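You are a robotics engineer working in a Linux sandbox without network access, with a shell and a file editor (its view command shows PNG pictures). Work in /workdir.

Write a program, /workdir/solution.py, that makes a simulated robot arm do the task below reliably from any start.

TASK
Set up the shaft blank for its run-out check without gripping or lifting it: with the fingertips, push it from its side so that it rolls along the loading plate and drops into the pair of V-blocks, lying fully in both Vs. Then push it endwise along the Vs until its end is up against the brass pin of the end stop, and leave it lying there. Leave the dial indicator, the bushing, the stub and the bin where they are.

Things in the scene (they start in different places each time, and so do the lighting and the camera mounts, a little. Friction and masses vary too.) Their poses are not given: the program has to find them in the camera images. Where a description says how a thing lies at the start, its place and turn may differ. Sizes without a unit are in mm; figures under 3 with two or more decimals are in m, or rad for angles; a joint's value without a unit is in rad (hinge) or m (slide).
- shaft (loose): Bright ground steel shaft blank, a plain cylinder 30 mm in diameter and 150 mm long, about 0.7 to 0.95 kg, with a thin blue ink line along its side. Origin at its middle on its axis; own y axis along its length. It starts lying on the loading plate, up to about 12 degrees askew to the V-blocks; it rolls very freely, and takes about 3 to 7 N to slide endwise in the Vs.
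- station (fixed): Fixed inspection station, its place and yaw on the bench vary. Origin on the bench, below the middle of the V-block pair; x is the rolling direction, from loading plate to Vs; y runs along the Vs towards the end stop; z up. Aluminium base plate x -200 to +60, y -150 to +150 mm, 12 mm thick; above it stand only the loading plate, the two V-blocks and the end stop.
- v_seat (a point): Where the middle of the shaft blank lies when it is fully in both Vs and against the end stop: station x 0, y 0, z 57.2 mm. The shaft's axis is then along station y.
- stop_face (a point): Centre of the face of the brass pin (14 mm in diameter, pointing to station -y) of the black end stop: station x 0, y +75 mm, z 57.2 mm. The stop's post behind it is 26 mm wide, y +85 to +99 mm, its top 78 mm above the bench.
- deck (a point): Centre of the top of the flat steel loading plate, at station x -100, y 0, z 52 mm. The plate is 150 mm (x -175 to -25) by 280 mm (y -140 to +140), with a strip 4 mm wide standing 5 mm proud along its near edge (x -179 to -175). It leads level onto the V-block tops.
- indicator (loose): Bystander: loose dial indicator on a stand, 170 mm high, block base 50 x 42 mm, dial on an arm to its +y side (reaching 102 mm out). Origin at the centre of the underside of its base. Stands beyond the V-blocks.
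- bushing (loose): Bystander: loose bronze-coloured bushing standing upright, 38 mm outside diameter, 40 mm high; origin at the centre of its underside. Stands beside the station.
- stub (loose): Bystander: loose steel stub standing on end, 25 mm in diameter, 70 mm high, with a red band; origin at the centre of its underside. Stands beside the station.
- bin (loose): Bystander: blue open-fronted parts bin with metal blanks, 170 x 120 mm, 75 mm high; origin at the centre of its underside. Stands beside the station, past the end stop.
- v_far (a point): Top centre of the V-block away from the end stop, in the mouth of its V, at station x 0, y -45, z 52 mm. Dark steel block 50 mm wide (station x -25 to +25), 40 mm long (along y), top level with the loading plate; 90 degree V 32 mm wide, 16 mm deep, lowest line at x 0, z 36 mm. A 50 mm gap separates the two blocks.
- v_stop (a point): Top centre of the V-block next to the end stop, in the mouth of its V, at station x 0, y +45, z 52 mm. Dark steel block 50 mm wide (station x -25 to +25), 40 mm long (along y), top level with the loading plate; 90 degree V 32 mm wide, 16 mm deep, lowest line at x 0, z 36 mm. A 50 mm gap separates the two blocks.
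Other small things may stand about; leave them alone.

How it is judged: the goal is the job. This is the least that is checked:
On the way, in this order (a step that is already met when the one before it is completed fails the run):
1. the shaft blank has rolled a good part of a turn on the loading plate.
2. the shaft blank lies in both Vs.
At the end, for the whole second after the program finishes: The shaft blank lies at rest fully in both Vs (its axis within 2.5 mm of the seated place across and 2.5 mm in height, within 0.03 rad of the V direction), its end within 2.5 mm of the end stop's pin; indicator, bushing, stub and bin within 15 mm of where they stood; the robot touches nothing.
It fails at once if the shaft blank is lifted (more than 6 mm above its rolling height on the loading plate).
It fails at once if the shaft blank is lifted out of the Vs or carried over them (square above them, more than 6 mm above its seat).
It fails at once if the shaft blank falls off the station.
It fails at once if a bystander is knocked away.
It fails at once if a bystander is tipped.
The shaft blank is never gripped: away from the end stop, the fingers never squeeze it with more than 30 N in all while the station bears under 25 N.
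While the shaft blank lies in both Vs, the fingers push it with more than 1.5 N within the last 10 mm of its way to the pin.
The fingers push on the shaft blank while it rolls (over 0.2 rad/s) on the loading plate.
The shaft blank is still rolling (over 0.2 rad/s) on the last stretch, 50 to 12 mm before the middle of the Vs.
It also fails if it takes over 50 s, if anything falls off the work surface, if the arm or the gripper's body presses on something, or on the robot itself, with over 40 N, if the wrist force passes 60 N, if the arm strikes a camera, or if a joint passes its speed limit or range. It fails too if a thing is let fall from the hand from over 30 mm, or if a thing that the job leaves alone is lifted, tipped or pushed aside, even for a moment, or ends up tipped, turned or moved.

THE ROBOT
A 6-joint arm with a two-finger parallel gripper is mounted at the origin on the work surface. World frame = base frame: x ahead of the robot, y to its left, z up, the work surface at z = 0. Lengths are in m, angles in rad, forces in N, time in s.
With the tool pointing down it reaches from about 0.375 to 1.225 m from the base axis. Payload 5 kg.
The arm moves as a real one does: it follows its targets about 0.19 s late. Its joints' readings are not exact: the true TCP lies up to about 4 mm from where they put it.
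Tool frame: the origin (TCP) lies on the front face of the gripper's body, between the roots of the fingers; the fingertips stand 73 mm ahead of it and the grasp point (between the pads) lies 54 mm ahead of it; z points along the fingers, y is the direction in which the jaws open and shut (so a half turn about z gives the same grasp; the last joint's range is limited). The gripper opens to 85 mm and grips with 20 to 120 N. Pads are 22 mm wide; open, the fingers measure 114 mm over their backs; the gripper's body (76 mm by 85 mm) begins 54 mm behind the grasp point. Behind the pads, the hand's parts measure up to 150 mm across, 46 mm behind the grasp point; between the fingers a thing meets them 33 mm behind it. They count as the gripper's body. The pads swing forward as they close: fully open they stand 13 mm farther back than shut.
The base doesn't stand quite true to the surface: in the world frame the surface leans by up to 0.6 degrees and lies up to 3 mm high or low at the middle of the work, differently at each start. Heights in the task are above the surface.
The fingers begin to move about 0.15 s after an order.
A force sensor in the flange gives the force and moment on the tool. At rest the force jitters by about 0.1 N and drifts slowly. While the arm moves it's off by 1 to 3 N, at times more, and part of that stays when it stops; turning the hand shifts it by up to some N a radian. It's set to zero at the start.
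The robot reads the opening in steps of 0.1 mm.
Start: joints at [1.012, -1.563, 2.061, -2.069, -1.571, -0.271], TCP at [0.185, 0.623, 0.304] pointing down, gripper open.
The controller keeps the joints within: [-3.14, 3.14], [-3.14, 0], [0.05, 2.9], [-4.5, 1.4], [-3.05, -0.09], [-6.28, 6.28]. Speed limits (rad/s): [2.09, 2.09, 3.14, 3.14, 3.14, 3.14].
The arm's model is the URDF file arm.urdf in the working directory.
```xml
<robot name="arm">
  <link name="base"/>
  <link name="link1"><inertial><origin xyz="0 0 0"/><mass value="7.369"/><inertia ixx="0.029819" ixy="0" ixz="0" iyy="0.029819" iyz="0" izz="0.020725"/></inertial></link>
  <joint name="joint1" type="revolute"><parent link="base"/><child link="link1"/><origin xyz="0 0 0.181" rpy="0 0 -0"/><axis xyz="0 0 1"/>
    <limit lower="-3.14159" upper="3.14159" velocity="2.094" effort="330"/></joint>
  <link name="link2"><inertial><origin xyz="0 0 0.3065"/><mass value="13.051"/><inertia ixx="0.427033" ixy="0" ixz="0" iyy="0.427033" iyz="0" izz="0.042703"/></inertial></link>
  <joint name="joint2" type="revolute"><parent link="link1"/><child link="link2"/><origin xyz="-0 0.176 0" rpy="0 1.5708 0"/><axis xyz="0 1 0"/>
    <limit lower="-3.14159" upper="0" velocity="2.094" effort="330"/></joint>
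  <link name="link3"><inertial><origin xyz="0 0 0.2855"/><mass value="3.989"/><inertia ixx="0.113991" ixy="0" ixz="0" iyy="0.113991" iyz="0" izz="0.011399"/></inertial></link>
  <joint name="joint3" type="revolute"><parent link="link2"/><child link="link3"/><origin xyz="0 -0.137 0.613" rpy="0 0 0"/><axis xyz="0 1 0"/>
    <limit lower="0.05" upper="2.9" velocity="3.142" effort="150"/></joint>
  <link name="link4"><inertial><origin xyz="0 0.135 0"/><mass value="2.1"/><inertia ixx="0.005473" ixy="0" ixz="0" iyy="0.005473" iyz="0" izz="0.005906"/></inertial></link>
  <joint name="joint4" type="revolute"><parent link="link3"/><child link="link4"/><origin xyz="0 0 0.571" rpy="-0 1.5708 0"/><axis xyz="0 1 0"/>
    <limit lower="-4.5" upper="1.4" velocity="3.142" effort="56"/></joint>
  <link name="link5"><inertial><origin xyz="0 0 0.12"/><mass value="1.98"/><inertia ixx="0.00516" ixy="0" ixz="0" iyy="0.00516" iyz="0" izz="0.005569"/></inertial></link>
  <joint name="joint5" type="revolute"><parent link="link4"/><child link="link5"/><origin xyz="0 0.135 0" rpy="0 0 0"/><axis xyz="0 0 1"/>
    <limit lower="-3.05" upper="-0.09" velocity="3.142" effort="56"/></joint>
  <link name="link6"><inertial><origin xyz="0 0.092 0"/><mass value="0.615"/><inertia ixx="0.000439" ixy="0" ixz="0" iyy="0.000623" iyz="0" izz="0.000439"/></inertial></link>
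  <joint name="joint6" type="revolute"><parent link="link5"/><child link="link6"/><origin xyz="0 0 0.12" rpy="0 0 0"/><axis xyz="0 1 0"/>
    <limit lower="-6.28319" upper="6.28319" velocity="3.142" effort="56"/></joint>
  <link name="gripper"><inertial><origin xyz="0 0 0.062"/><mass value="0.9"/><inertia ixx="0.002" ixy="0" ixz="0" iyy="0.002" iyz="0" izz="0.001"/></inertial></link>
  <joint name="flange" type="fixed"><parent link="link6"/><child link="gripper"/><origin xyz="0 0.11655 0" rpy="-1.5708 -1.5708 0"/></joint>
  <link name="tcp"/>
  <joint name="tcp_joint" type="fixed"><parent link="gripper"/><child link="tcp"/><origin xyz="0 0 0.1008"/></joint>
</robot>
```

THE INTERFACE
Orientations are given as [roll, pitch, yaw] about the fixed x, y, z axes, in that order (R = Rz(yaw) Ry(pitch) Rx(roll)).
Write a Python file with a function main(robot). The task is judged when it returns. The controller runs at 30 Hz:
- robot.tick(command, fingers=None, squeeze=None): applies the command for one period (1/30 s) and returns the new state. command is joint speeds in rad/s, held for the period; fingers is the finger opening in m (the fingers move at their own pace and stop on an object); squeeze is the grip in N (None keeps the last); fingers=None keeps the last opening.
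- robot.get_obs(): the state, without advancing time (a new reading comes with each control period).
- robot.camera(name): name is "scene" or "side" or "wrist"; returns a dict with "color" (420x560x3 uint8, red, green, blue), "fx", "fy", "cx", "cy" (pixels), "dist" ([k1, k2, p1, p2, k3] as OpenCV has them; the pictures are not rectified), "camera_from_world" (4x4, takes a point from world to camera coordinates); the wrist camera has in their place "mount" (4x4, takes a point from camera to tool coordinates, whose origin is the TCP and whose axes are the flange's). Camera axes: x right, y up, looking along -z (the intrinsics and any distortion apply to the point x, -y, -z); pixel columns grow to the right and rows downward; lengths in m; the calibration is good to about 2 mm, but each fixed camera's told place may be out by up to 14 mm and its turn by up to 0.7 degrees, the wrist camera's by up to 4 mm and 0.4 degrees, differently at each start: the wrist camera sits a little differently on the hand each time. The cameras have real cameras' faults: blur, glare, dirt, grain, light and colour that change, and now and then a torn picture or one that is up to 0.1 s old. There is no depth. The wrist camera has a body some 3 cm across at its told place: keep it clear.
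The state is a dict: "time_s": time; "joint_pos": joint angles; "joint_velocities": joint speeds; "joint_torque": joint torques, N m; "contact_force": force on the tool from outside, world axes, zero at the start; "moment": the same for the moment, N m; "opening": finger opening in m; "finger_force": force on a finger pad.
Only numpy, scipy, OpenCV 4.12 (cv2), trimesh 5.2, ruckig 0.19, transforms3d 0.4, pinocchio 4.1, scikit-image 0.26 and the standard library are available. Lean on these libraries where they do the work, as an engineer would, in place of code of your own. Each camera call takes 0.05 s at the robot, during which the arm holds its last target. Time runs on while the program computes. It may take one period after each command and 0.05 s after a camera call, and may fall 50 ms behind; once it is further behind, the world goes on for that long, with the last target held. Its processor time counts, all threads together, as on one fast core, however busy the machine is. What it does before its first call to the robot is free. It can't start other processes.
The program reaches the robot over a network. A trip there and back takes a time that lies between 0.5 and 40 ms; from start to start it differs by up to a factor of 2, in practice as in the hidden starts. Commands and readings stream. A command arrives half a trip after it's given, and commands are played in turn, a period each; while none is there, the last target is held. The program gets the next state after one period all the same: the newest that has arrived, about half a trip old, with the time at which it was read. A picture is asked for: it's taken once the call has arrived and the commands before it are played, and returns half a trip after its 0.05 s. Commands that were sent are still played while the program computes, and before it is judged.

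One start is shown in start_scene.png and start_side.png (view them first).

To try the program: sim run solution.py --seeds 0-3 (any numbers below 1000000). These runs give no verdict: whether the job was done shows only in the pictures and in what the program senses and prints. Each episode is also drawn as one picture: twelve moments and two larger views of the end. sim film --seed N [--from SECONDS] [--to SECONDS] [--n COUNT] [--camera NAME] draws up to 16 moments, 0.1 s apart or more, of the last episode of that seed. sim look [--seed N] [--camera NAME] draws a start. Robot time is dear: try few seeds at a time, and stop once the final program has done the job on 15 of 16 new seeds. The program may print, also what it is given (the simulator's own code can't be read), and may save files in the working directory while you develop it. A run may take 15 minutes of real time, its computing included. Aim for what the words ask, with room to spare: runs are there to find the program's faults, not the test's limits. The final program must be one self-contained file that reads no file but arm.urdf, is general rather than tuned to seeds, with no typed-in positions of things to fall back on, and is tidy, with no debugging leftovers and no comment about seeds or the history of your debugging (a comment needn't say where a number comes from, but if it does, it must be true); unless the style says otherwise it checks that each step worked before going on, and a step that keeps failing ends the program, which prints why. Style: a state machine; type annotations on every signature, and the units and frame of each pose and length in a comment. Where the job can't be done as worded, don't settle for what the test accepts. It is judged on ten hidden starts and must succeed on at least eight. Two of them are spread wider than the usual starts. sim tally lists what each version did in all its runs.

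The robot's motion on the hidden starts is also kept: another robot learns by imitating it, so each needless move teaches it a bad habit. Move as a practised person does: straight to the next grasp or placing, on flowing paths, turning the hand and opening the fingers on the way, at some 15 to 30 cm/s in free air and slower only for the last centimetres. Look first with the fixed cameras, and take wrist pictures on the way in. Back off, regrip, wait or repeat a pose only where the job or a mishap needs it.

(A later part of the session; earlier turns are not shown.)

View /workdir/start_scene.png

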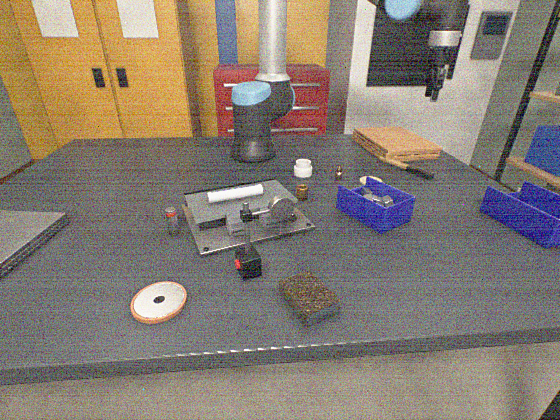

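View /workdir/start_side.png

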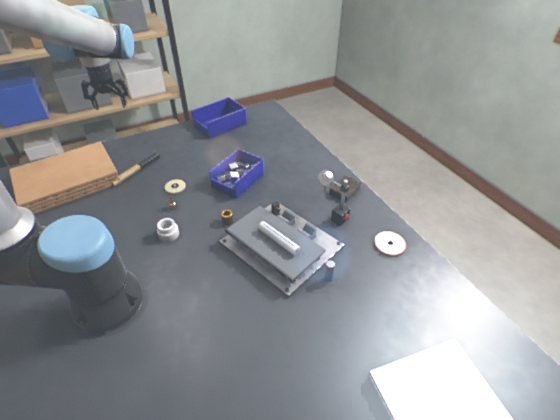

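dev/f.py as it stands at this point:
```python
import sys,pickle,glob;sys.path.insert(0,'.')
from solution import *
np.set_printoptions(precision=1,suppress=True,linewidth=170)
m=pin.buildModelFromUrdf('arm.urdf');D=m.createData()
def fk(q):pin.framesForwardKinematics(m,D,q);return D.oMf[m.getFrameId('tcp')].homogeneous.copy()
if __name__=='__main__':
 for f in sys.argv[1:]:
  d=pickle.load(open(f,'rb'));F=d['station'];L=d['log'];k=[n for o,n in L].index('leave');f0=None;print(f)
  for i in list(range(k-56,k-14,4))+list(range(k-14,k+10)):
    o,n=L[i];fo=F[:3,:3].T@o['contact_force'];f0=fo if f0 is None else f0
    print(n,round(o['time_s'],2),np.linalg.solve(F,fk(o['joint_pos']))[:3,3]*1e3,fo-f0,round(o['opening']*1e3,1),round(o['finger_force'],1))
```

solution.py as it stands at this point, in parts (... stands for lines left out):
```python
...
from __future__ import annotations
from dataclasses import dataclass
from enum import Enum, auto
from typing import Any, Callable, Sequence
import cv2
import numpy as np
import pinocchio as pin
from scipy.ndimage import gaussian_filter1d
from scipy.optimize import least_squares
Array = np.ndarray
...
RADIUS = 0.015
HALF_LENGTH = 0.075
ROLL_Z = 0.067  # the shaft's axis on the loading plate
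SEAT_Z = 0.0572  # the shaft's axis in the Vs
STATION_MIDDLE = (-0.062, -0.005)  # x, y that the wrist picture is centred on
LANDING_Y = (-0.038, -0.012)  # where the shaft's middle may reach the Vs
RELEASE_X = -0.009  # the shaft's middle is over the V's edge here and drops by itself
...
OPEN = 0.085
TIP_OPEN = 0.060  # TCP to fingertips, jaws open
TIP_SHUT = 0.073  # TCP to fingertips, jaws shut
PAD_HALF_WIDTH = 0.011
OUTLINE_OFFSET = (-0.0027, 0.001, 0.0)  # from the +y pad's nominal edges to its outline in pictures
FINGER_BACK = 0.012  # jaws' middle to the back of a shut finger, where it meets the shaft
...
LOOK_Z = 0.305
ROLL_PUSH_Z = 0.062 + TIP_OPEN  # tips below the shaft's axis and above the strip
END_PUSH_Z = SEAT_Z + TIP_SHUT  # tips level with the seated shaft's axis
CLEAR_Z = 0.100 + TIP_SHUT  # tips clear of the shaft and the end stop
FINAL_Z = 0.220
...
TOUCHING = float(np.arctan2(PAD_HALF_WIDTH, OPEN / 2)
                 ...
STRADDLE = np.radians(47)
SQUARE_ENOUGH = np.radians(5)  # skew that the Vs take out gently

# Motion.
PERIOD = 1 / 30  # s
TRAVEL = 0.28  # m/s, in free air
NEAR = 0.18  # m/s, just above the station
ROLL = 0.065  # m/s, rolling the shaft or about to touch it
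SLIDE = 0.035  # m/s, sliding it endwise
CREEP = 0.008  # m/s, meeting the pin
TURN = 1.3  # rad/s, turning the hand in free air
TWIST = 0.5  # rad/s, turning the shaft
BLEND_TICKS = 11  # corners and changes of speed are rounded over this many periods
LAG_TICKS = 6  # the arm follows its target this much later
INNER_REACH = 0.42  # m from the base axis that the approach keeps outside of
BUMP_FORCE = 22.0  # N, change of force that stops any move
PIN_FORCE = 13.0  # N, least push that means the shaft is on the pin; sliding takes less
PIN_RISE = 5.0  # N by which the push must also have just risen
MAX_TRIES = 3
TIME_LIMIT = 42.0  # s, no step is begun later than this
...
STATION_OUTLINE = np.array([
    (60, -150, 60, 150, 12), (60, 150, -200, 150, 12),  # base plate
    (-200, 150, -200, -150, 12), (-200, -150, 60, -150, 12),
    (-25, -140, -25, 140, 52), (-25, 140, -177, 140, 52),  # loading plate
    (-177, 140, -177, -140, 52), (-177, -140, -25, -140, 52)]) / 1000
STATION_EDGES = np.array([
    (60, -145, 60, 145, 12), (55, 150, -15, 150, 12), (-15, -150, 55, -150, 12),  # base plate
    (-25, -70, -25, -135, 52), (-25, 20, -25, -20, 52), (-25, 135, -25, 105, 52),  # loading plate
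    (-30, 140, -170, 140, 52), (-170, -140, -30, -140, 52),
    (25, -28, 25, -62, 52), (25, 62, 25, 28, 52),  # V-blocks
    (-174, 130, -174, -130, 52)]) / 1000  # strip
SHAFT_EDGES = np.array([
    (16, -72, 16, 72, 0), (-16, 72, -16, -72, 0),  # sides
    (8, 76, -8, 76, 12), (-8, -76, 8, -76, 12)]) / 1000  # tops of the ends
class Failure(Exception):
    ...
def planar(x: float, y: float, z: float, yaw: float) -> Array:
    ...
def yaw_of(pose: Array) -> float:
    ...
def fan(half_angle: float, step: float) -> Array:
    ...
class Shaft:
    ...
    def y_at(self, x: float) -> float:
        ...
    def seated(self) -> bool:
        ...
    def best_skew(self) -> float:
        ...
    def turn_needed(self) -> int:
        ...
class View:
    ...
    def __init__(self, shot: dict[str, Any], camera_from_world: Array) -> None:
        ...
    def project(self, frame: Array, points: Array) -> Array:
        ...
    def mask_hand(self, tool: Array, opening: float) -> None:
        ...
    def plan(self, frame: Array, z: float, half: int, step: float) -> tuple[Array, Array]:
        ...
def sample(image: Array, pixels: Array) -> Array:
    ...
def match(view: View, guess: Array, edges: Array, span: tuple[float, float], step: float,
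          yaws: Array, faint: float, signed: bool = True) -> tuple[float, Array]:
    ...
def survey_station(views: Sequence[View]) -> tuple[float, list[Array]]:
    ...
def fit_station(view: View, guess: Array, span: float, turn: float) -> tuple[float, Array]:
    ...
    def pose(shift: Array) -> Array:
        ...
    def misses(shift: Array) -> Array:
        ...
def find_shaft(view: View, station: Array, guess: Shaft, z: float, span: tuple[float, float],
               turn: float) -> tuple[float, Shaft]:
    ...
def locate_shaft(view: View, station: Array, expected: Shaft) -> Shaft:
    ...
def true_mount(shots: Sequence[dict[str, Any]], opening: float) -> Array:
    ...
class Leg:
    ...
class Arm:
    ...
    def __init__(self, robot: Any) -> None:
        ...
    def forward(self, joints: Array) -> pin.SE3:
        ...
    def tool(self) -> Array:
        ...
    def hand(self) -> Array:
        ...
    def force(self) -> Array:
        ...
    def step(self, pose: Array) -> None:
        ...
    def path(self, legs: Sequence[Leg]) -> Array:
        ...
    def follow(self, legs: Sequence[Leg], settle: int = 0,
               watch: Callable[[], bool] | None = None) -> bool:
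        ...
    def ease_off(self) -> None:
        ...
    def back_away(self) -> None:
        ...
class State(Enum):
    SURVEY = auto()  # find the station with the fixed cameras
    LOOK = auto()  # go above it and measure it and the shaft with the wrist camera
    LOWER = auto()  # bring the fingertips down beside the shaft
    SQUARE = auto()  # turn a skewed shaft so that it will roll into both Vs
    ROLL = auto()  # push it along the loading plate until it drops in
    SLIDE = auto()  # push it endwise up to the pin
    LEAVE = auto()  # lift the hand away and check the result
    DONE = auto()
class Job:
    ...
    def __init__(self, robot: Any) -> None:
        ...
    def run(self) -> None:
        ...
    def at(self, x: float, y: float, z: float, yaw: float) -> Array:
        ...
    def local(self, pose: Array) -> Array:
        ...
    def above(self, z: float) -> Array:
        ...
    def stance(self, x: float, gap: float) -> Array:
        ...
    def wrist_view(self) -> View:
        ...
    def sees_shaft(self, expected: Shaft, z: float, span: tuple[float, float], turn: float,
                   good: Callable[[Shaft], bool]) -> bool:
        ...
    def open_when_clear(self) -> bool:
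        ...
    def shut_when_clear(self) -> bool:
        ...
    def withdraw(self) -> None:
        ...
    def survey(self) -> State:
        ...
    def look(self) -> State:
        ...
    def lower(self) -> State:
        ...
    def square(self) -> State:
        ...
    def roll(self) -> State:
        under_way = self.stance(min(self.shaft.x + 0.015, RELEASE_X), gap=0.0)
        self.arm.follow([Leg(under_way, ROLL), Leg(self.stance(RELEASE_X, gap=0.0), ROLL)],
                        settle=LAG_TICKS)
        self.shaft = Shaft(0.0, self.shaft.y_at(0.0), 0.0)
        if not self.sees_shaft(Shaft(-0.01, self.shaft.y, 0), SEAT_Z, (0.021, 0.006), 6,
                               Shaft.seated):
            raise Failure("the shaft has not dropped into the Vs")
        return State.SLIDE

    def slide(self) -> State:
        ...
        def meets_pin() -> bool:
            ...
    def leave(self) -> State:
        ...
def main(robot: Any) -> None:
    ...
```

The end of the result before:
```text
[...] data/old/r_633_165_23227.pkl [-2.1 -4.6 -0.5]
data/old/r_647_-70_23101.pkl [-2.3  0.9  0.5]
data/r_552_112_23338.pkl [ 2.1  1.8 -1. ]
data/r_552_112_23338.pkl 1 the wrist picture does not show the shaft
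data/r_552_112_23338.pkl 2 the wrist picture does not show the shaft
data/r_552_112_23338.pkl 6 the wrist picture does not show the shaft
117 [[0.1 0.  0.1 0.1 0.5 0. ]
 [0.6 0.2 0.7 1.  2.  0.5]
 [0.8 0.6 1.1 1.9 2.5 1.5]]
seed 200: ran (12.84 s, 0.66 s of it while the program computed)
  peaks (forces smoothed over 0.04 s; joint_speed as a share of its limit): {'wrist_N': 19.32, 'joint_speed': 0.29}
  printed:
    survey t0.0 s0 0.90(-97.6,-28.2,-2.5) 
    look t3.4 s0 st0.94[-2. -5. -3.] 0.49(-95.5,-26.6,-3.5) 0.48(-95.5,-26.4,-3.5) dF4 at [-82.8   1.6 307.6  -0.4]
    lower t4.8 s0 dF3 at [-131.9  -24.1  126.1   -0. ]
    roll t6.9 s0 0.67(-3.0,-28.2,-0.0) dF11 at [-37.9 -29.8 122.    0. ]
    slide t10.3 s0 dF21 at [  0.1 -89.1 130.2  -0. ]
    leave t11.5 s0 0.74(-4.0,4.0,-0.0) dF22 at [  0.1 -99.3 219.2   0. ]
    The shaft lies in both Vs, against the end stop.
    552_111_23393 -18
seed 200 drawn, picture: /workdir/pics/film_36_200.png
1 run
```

```bash
cd /workdir; cat > dev/h.py <<'E'
import sys;sys.path[:0]=['.','dev']
from f import *
for f in sys.argv[1:]:
  d=pickle.load(open(f,'rb'));F=d['station'];L=d['log'];N=[n for o,n in L];k=N.index('slide');k0=k
  while N[k0-1]=='roll':k0-=1
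  f0=L[k0][0]['contact_force'];print(f)
  for o,n in L[k0:k:2]:print(np.linalg.solve(F,fk(o['joint_pos']))[:3,3]*1e3,F[:3,:3].T@(o['contact_force']-f0),round(o['finger_force'],1))
E
python3 dev/h.py data/r_552_111* data/old/r_602*; sim film --seed 200 --from 6.0 --to 8.4 --n 16 --camera wrist
```

```text
data/r_552_111_23393.pkl
[-132.   -24.1  125.1] [0. 0. 0.] 0.0
[-132.   -24.1  123.7] [-0.  -0.2  0.5] 0.0
[-131.9  -24.1  122.9] [-0.2 -0.8  0.1] 0.0
[-131.4  -24.2  122.4] [-1.  -0.6  0.3] 0.0
[-130.2  -24.2  122.2] [-0.6  0.2  0.9] 0.0
[-128.   -24.4  122.1] [-0.6  0.8  0.9] 0.0
[-125.1  -24.5  122. ] [-0.5  0.5  0.7] 0.0
[-121.7  -24.8  121.9] [-6.7 -1.   3.5] 2.8
[-117.7  -25.   121.9] [-0.9 -0.7  0.3] 0.2
[-113.5  -25.2  122. ] [-3.  -0.8  1. ] 0.8
[-109.3  -25.5  122. ] [-2.6 -1.   1.4] 0.6
[-105.   -25.7  122. ] [-2.8 -0.1  1.4] 0.6
[-100.7  -26.   122. ] [-3.2  0.4  1.1] 0.6
[-96.4 -26.3 122. ] [-2.4 -0.6  0.9] 0.6
[-92.1 -26.5 122. ] [-1.9 -0.2  1. ] 0.6
[-87.8 -26.8 122. ] [-1.5  0.1  1.7] 0.6
[-83.4 -27.1 122. ] [-1.9 -0.1  2.6] 0.6
[-79.1 -27.3 122. ] [-1.9  0.1  1.2] 0.6
[-74.8 -27.6 122. ] [-2.2 -0.1  1.4] 0.6
[-70.5 -27.9 122. ] [-1.9 -0.1  0.8] 0.6
[-66.1 -28.1 122. ] [-1.9  0.1  0.9] 0.6
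[-61.8 -28.4 122. ] [-2.4  0.7  0.2] 0.6
[-57.4 -28.7 122. ] [-1.9  0.3  1. ] 0.6
[-53.1 -28.9 122. ] [-2.4 -0.5  0.4] 0.5
[-48.9 -29.2 122. ] [-1.9 -0.6  0.4] 0.4
[-45.2 -29.4 122. ] [ 0.3 -0.3 -0.7] 0.0
[-42.2 -29.6 122.1] [-0.2 -0.   0.1] 0.0
[-40.2 -29.7 122. ] [-0.1 -0.3 -0.1] 0.0
[-39.  -29.8 122. ] [-0.5 -0.5 -0.1] 0.0
[-38.3 -29.8 122. ] [-1.1 -0.4 -0.2] 0.0
data/old/r_602_-89_23210.pkl
[-67.2 -31.3 125.2] [0. 0. 0.] 0.0
[-67.2 -31.3 123.8] [ 0.6  0.4 -0.4] 0.0
[-67.1 -31.2 123. ] [0.1 0.5 0.2] 0.0
[-66.6 -31.3 122.6] [-0.1  0.5  0.6] 0.0
[-65.4 -31.4 122.4] [-0.   0.4  0.8] 0.0
[-63.3 -31.5 122.3] [0.1 0.5 0.5] 0.0
[-60.2 -31.6 122.3] [ 0.3  0.6 -1. ] 0.0
[-56.8 -31.8 122.2] [-5.9 -1.3  4.5] 3.0
[-52.8 -31.9 122.3] [ 0.2 -0.3 -0.6] 0.0
[-48.7 -32.1 122.3] [-2.1 -0.8  1.4] 1.0
[-44.9 -32.2 122.2] [-1.2 -0.1  0.3] 0.5
[-41.6 -32.4 122.3] [ 0.3 -0.3 -0.5] 0.0
[-39.2 -32.4 122.2] [ 0.2  0.4 -0. ] 0.0
[-37.7 -32.4 122.2] [ 0.5 -0.3  0.1] 0.0
[-36.9 -32.4 122.2] [0.7 0.3 0.2] 0.0
[-36.4 -32.5 122.2] [0.6 0.3 0.2] 0.0
picture: /workdir/pics/part_0_200.png
```

View /workdir/pics/part_0_200.png

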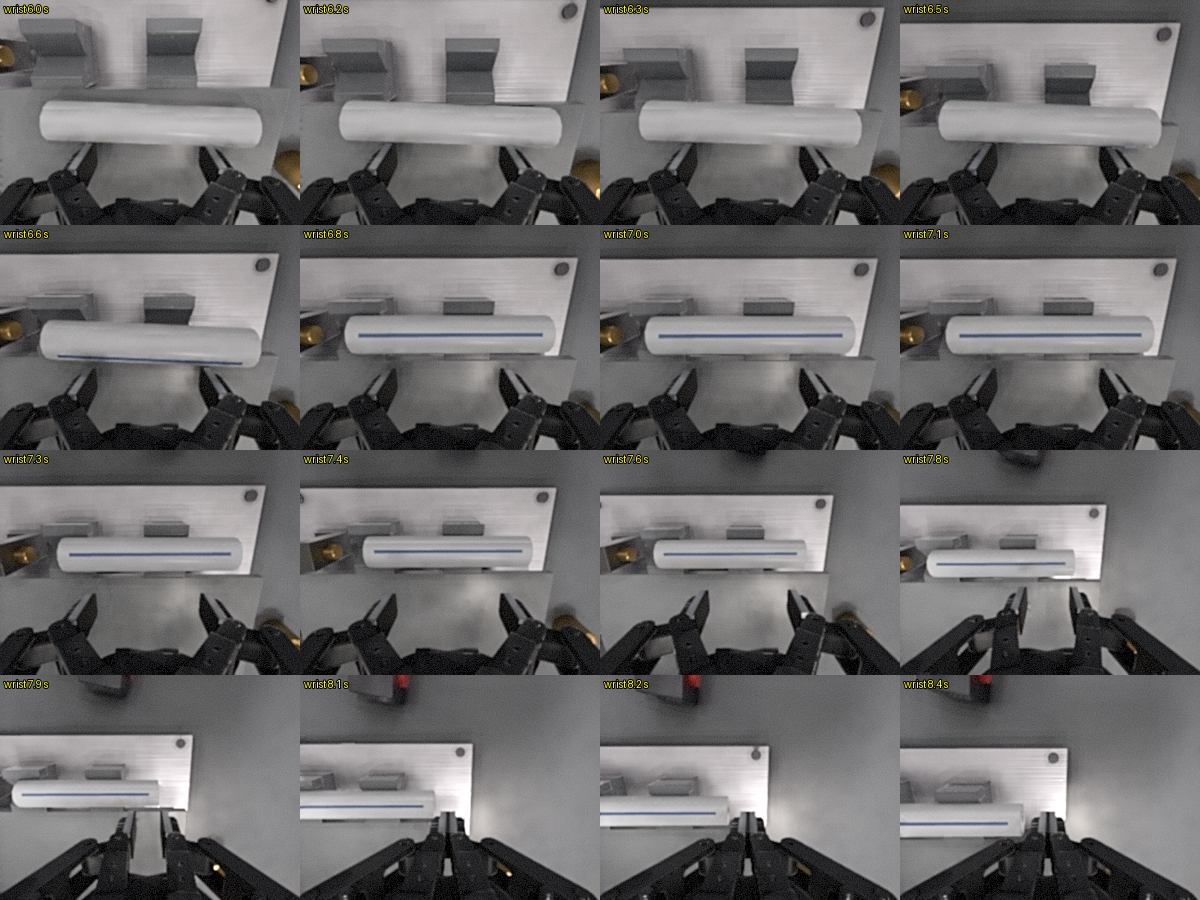

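```bash
cd /workdir; python3 - <<'E'
s=open('solution.py').read()
def rep(a,b):
    global s
    assert s.count(a)==1,a
    s=s.replace(a,b)
rep('''        under_way = self.stance(min(self.shaft.x + 0.015, RELEASE_X), gap=0.0)
        self.arm.follow([Leg(under_way, ROLL), Leg(self.stance(RELEASE_X, gap=0.0), ROLL)],
''','''        run_up = 0.015 if self.sense else 0.004  # m; the hand turns loose or makes first touch
        under_way = self.stance(min(self.shaft.x + run_up, RELEASE_X), gap=0.0)
        self.arm.follow([Leg(under_way, TOUCH), Leg(self.stance(RELEASE_X, gap=0.0), ROLL)],
''')
rep("ROLL = 0.065  # m/s, rolling the shaft or about to touch it\n","ROLL = 0.065  # m/s, rolling the shaft or moving right beside it\nTOUCH = 0.04  # m/s, setting it rolling\n")
open('solution.py','w').write(s)
E
awk 'length>100' solution.py; python3 -m pyflakes solution.py 2>/dev/null; for r in 300-303 304-307; do sim run solution.py --seeds $r | grep -v "printed:"; done
```

```text
seed 300: ran (14.75 s, 0.59 s of it while the program computed)
  peaks (forces smoothed over 0.04 s; joint_speed as a share of its limit): {'wrist_N': 16.97, 'joint_speed': 0.42}
    The shaft lies in both Vs, against the end stop.
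seed 301: ran (15.45 s, 0.58 s of it while the program computed)
  peaks (forces smoothed over 0.04 s; joint_speed as a share of its limit): {'wrist_N': 15.33, 'joint_speed': 0.43}
    The shaft lies in both Vs, against the end stop.
seed 302: ran (13.67 s, 0.6 s of it while the program computed)
  peaks (forces smoothed over 0.04 s; joint_speed as a share of its limit): {'wrist_N': 16.17, 'joint_speed': 0.26}
    The shaft lies in both Vs, against the end stop.
seed 303: ran (13.87 s, 0.58 s of it while the program computed)
  peaks (forces smoothed over 0.04 s; joint_speed as a share of its limit): {'wrist_N': 17.0, 'joint_speed': 0.33}
    The shaft lies in both Vs, against the end stop.
seed 300 drawn, picture: /workdir/pics/film_40_300.png
seed 301 drawn, picture: /workdir/pics/film_40_301.png
seed 302 drawn, picture: /workdir/pics/film_40_302.png
seed 303 drawn, picture: /workdir/pics/film_40_303.png
4 run
seed 304: ran (15.22 s, 0.59 s of it while the program computed)
  peaks (forces smoothed over 0.04 s; joint_speed as a share of its limit): {'wrist_N': 15.59, 'joint_speed': 0.48}
    The shaft lies in both Vs, against the end stop.
seed 305: ran (13.87 s, 0.63 s of it while the program computed)
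  peaks (forces smoothed over 0.04 s; joint_speed as a share of its limit): {'wrist_N': 15.96, 'joint_speed': 0.27}
    The shaft lies in both Vs, against the end stop.
seed 306: ran (15.3 s, 0.61 s of it while the program computed)
  peaks (forces smoothed over 0.04 s; joint_speed as a share of its limit): {'wrist_N': 16.68, 'joint_speed': 0.45}
    The shaft lies in both Vs, against the end stop.
seed 307: ran (13.33 s, 0.62 s of it while the program computed)
  peaks (forces smoothed over 0.04 s; joint_speed as a share of its limit): {'wrist_N': 16.62, 'joint_speed': 0.28}
    The shaft lies in both Vs, against the end stop.
seed 304 drawn, picture: /workdir/pics/film_44_304.png
seed 305 drawn, picture: /workdir/pics/film_44_305.png
seed 306 drawn, picture: /workdir/pics/film_44_306.png
seed 307 drawn, picture: /workdir/pics/film_44_307.png
4 run
```

```bash
cd /workdir; for r in 308-311 312-315; do sim run solution.py --seeds $r | grep -v "printed:\|drawn"; done; python3 -c "
import cv2,numpy as np,glob
I=[cv2.imread(glob.glob(f'pics/film_*_{s}.png')[0]) for s in range(300,316)]
W=[i[675:1075,:500] for i in I];cv2.imwrite('pics/m.png',np.vstack([np.hstack(W[i:i+4]) for i in range(0,16,4)]))
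W=[i[725:1100,720:1200] for i in I];cv2.imwrite('pics/t.png',np.vstack([np.hstack(W[i:i+4]) for i in range(0,16,4)]))"; sim tally
```

View /workdir/pics/m.png

View /workdir/pics/t.png

```text
seed 308: ran (13.75 s, 0.61 s of it while the program computed)
  peaks (forces smoothed over 0.04 s; joint_speed as a share of its limit): {'wrist_N': 16.99, 'joint_speed': 0.3}
    The shaft lies in both Vs, against the end stop.
seed 309: ran (14.46 s, 0.62 s of it while the program computed)
  peaks (forces smoothed over 0.04 s; joint_speed as a share of its limit): {'wrist_N': 16.73, 'joint_speed': 0.29}
    The shaft lies in both Vs, against the end stop.
seed 310: ran (13.46 s, 0.65 s of it while the program computed)
  peaks (forces smoothed over 0.04 s; joint_speed as a share of its limit): {'wrist_N': 16.89, 'joint_speed': 0.32}
    The shaft lies in both Vs, against the end stop.
seed 311: ran (14.93 s, 0.61 s of it while the program computed)
  peaks (forces smoothed over 0.04 s; joint_speed as a share of its limit): {'wrist_N': 16.44, 'joint_speed': 0.48}
    The shaft lies in both Vs, against the end stop.
4 run
seed 312: ran (14.09 s, 0.54 s of it while the program computed)
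  peaks (forces smoothed over 0.04 s; joint_speed as a share of its limit): {'wrist_N': 18.39, 'joint_speed': 0.31}
    The shaft lies in both Vs, against the end stop.
seed 313: ran (13.59 s, 0.57 s of it while the program computed)
  peaks (forces smoothed over 0.04 s; joint_speed as a share of its limit): {'wrist_N': 15.68, 'joint_speed': 0.28}
    The shaft lies in both Vs, against the end stop.
seed 314: ran (15.54 s, 0.55 s of it while the program computed)
  peaks (forces smoothed over 0.04 s; joint_speed as a share of its limit): {'wrist_N': 17.21, 'joint_speed': 0.47}
    The shaft lies in both Vs, against the end stop.
seed 315: ran (14.12 s, 0.53 s of it while the program computed)
  peaks (forces smoothed over 0.04 s; joint_speed as a share of its limit): {'wrist_N': 18.32, 'joint_speed': 0.33}
    The shaft lies in both Vs, against the end stop.
4 run
version 1, dev/cap0.py: 1 runs, on seeds 1; peak wrist force 0 N, highest fall 0 mm, largest shift of a thing to be left alone 0 mm
version 2, dev/cap1.py: 6 runs, on seeds 2-7; peak wrist force 1 N, highest fall 0 mm, largest shift of a thing to be left alone 0 mm
version 3, dev/exp1.py: 3 runs, on seeds 2,5-6; peak wrist force 39 N, highest fall 1 mm, largest shift of a thing to be left alone 0 mm
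version 4, dev/rec.py: 3 runs, on seeds 5-7; peak wrist force 34 N, highest fall 2 mm, largest shift of a thing to be left alone 0 mm
version 5, dev/rec.py: 10 runs, on seeds 7-14,200; peak wrist force 20 N, highest fall 2 mm, largest shift of a thing to be left alone 0 mm
version 6, dev/fault.py: 1 runs, on seeds 3; peak wrist force 14 N, highest fall 2 mm, largest shift of a thing to be left alone 0 mm
version 7, solution.py: 4 runs, on seeds 100-103; peak wrist force 19 N, highest fall 1 mm, largest shift of a thing to be left alone 0 mm
version 8, solution.py: 8 runs, on seeds 200-207; peak wrist force 20 N, highest fall 2 mm, largest shift of a thing to be left alone 0 mm
version 9, solution.py as it stands: 16 runs, on seeds 300-315; peak wrist force 18 N, highest fall 2 mm, largest shift of a thing to be left alone 0 mm
```

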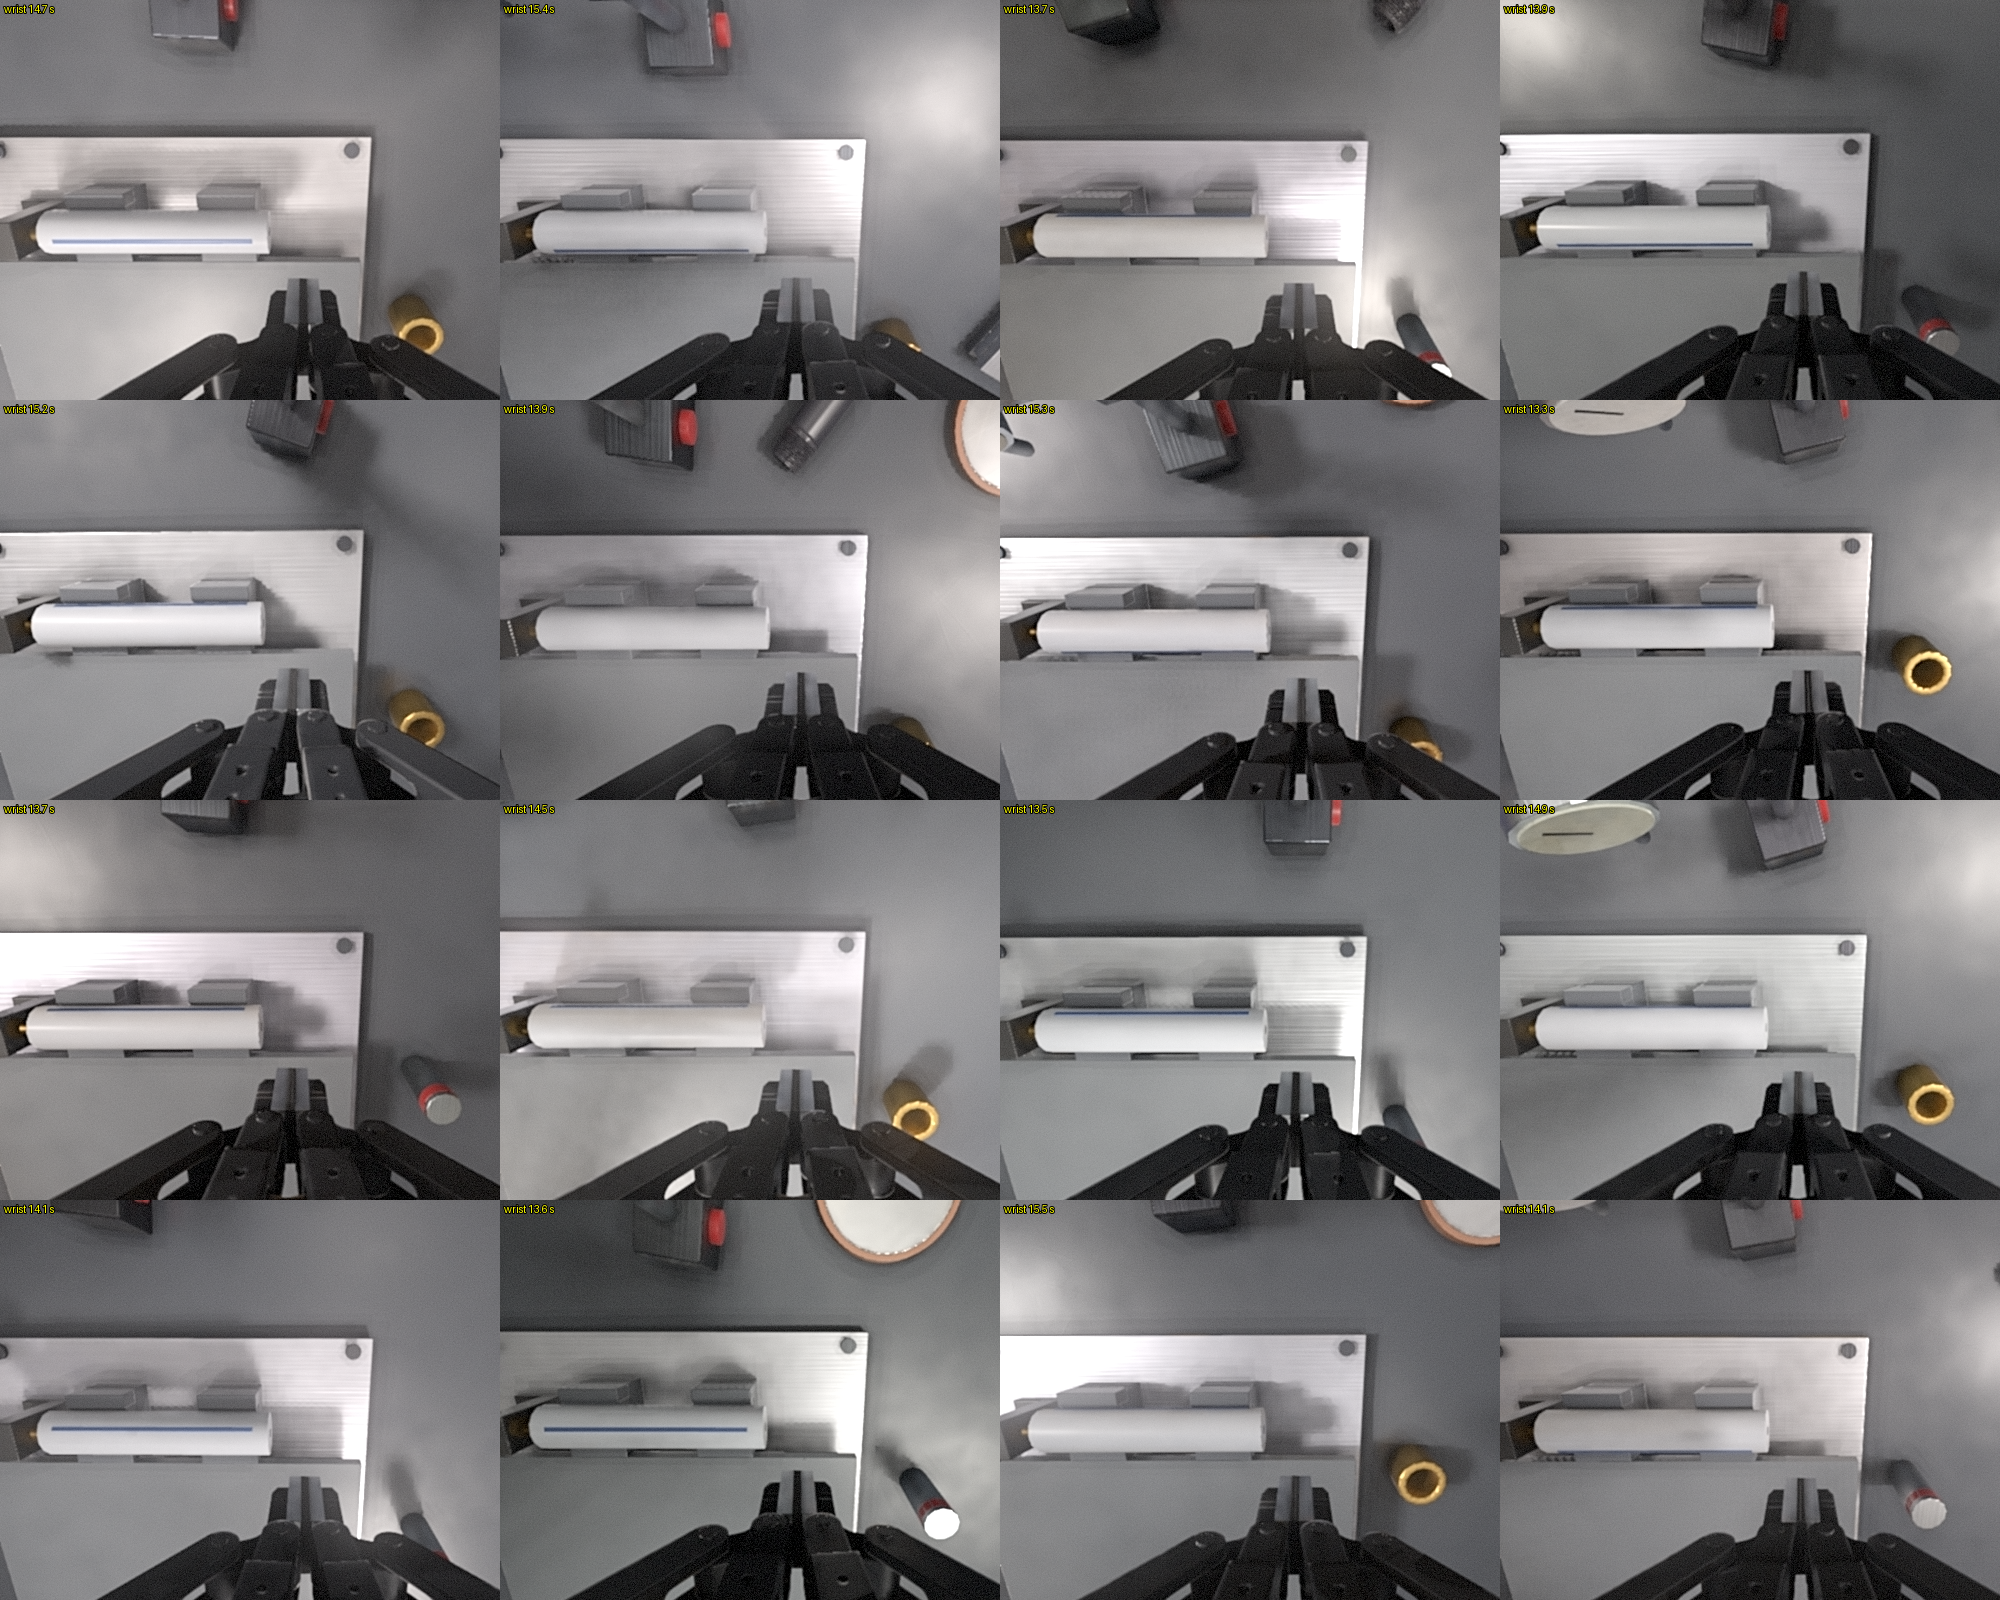

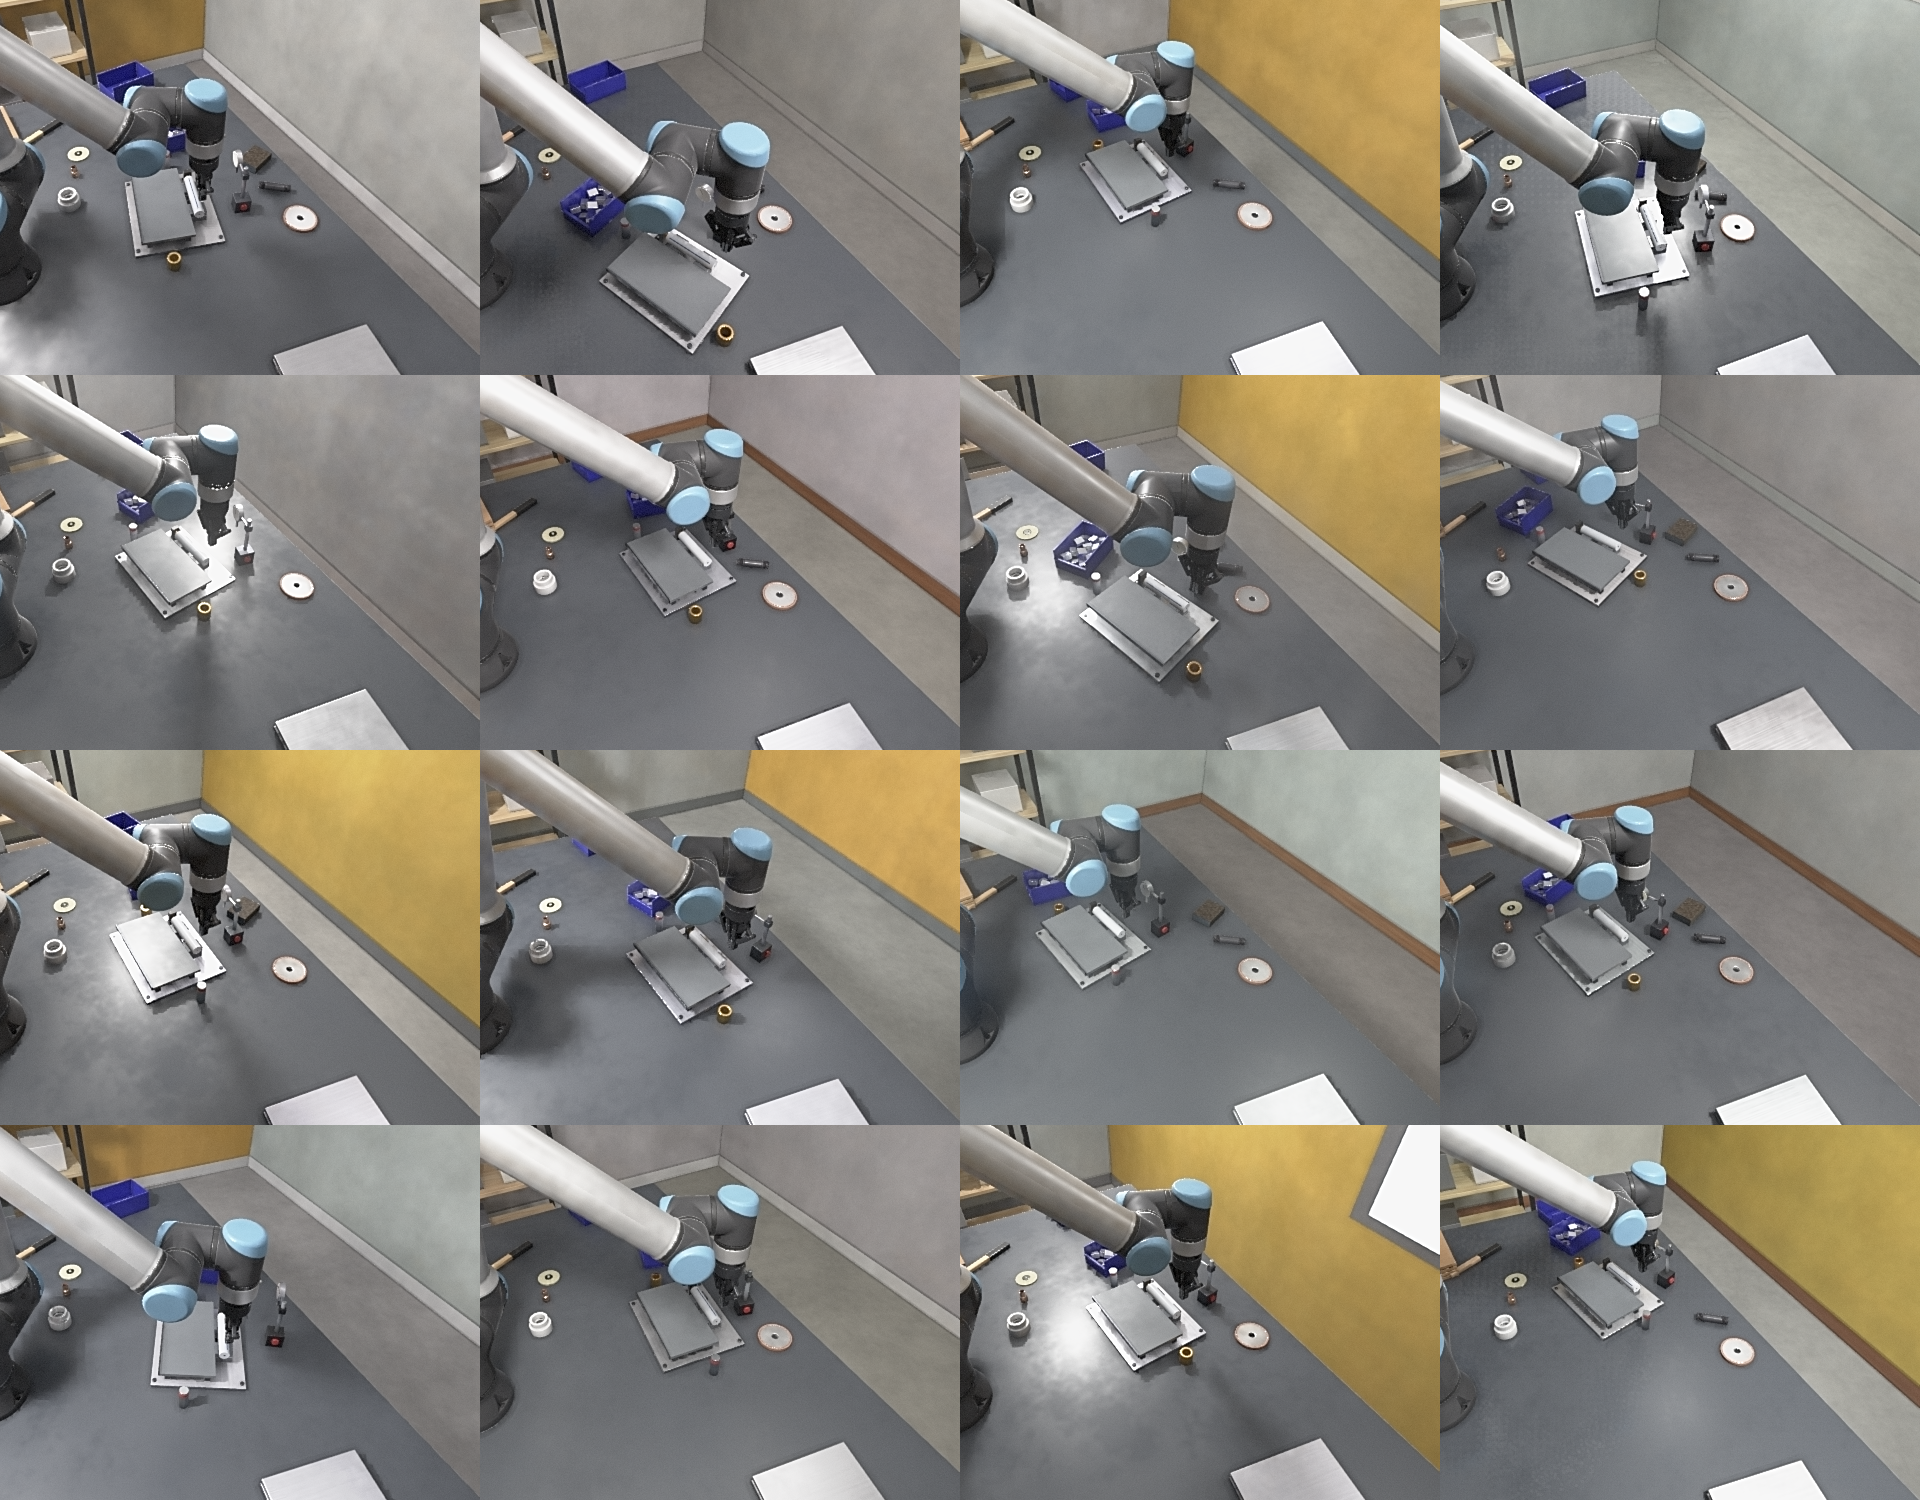

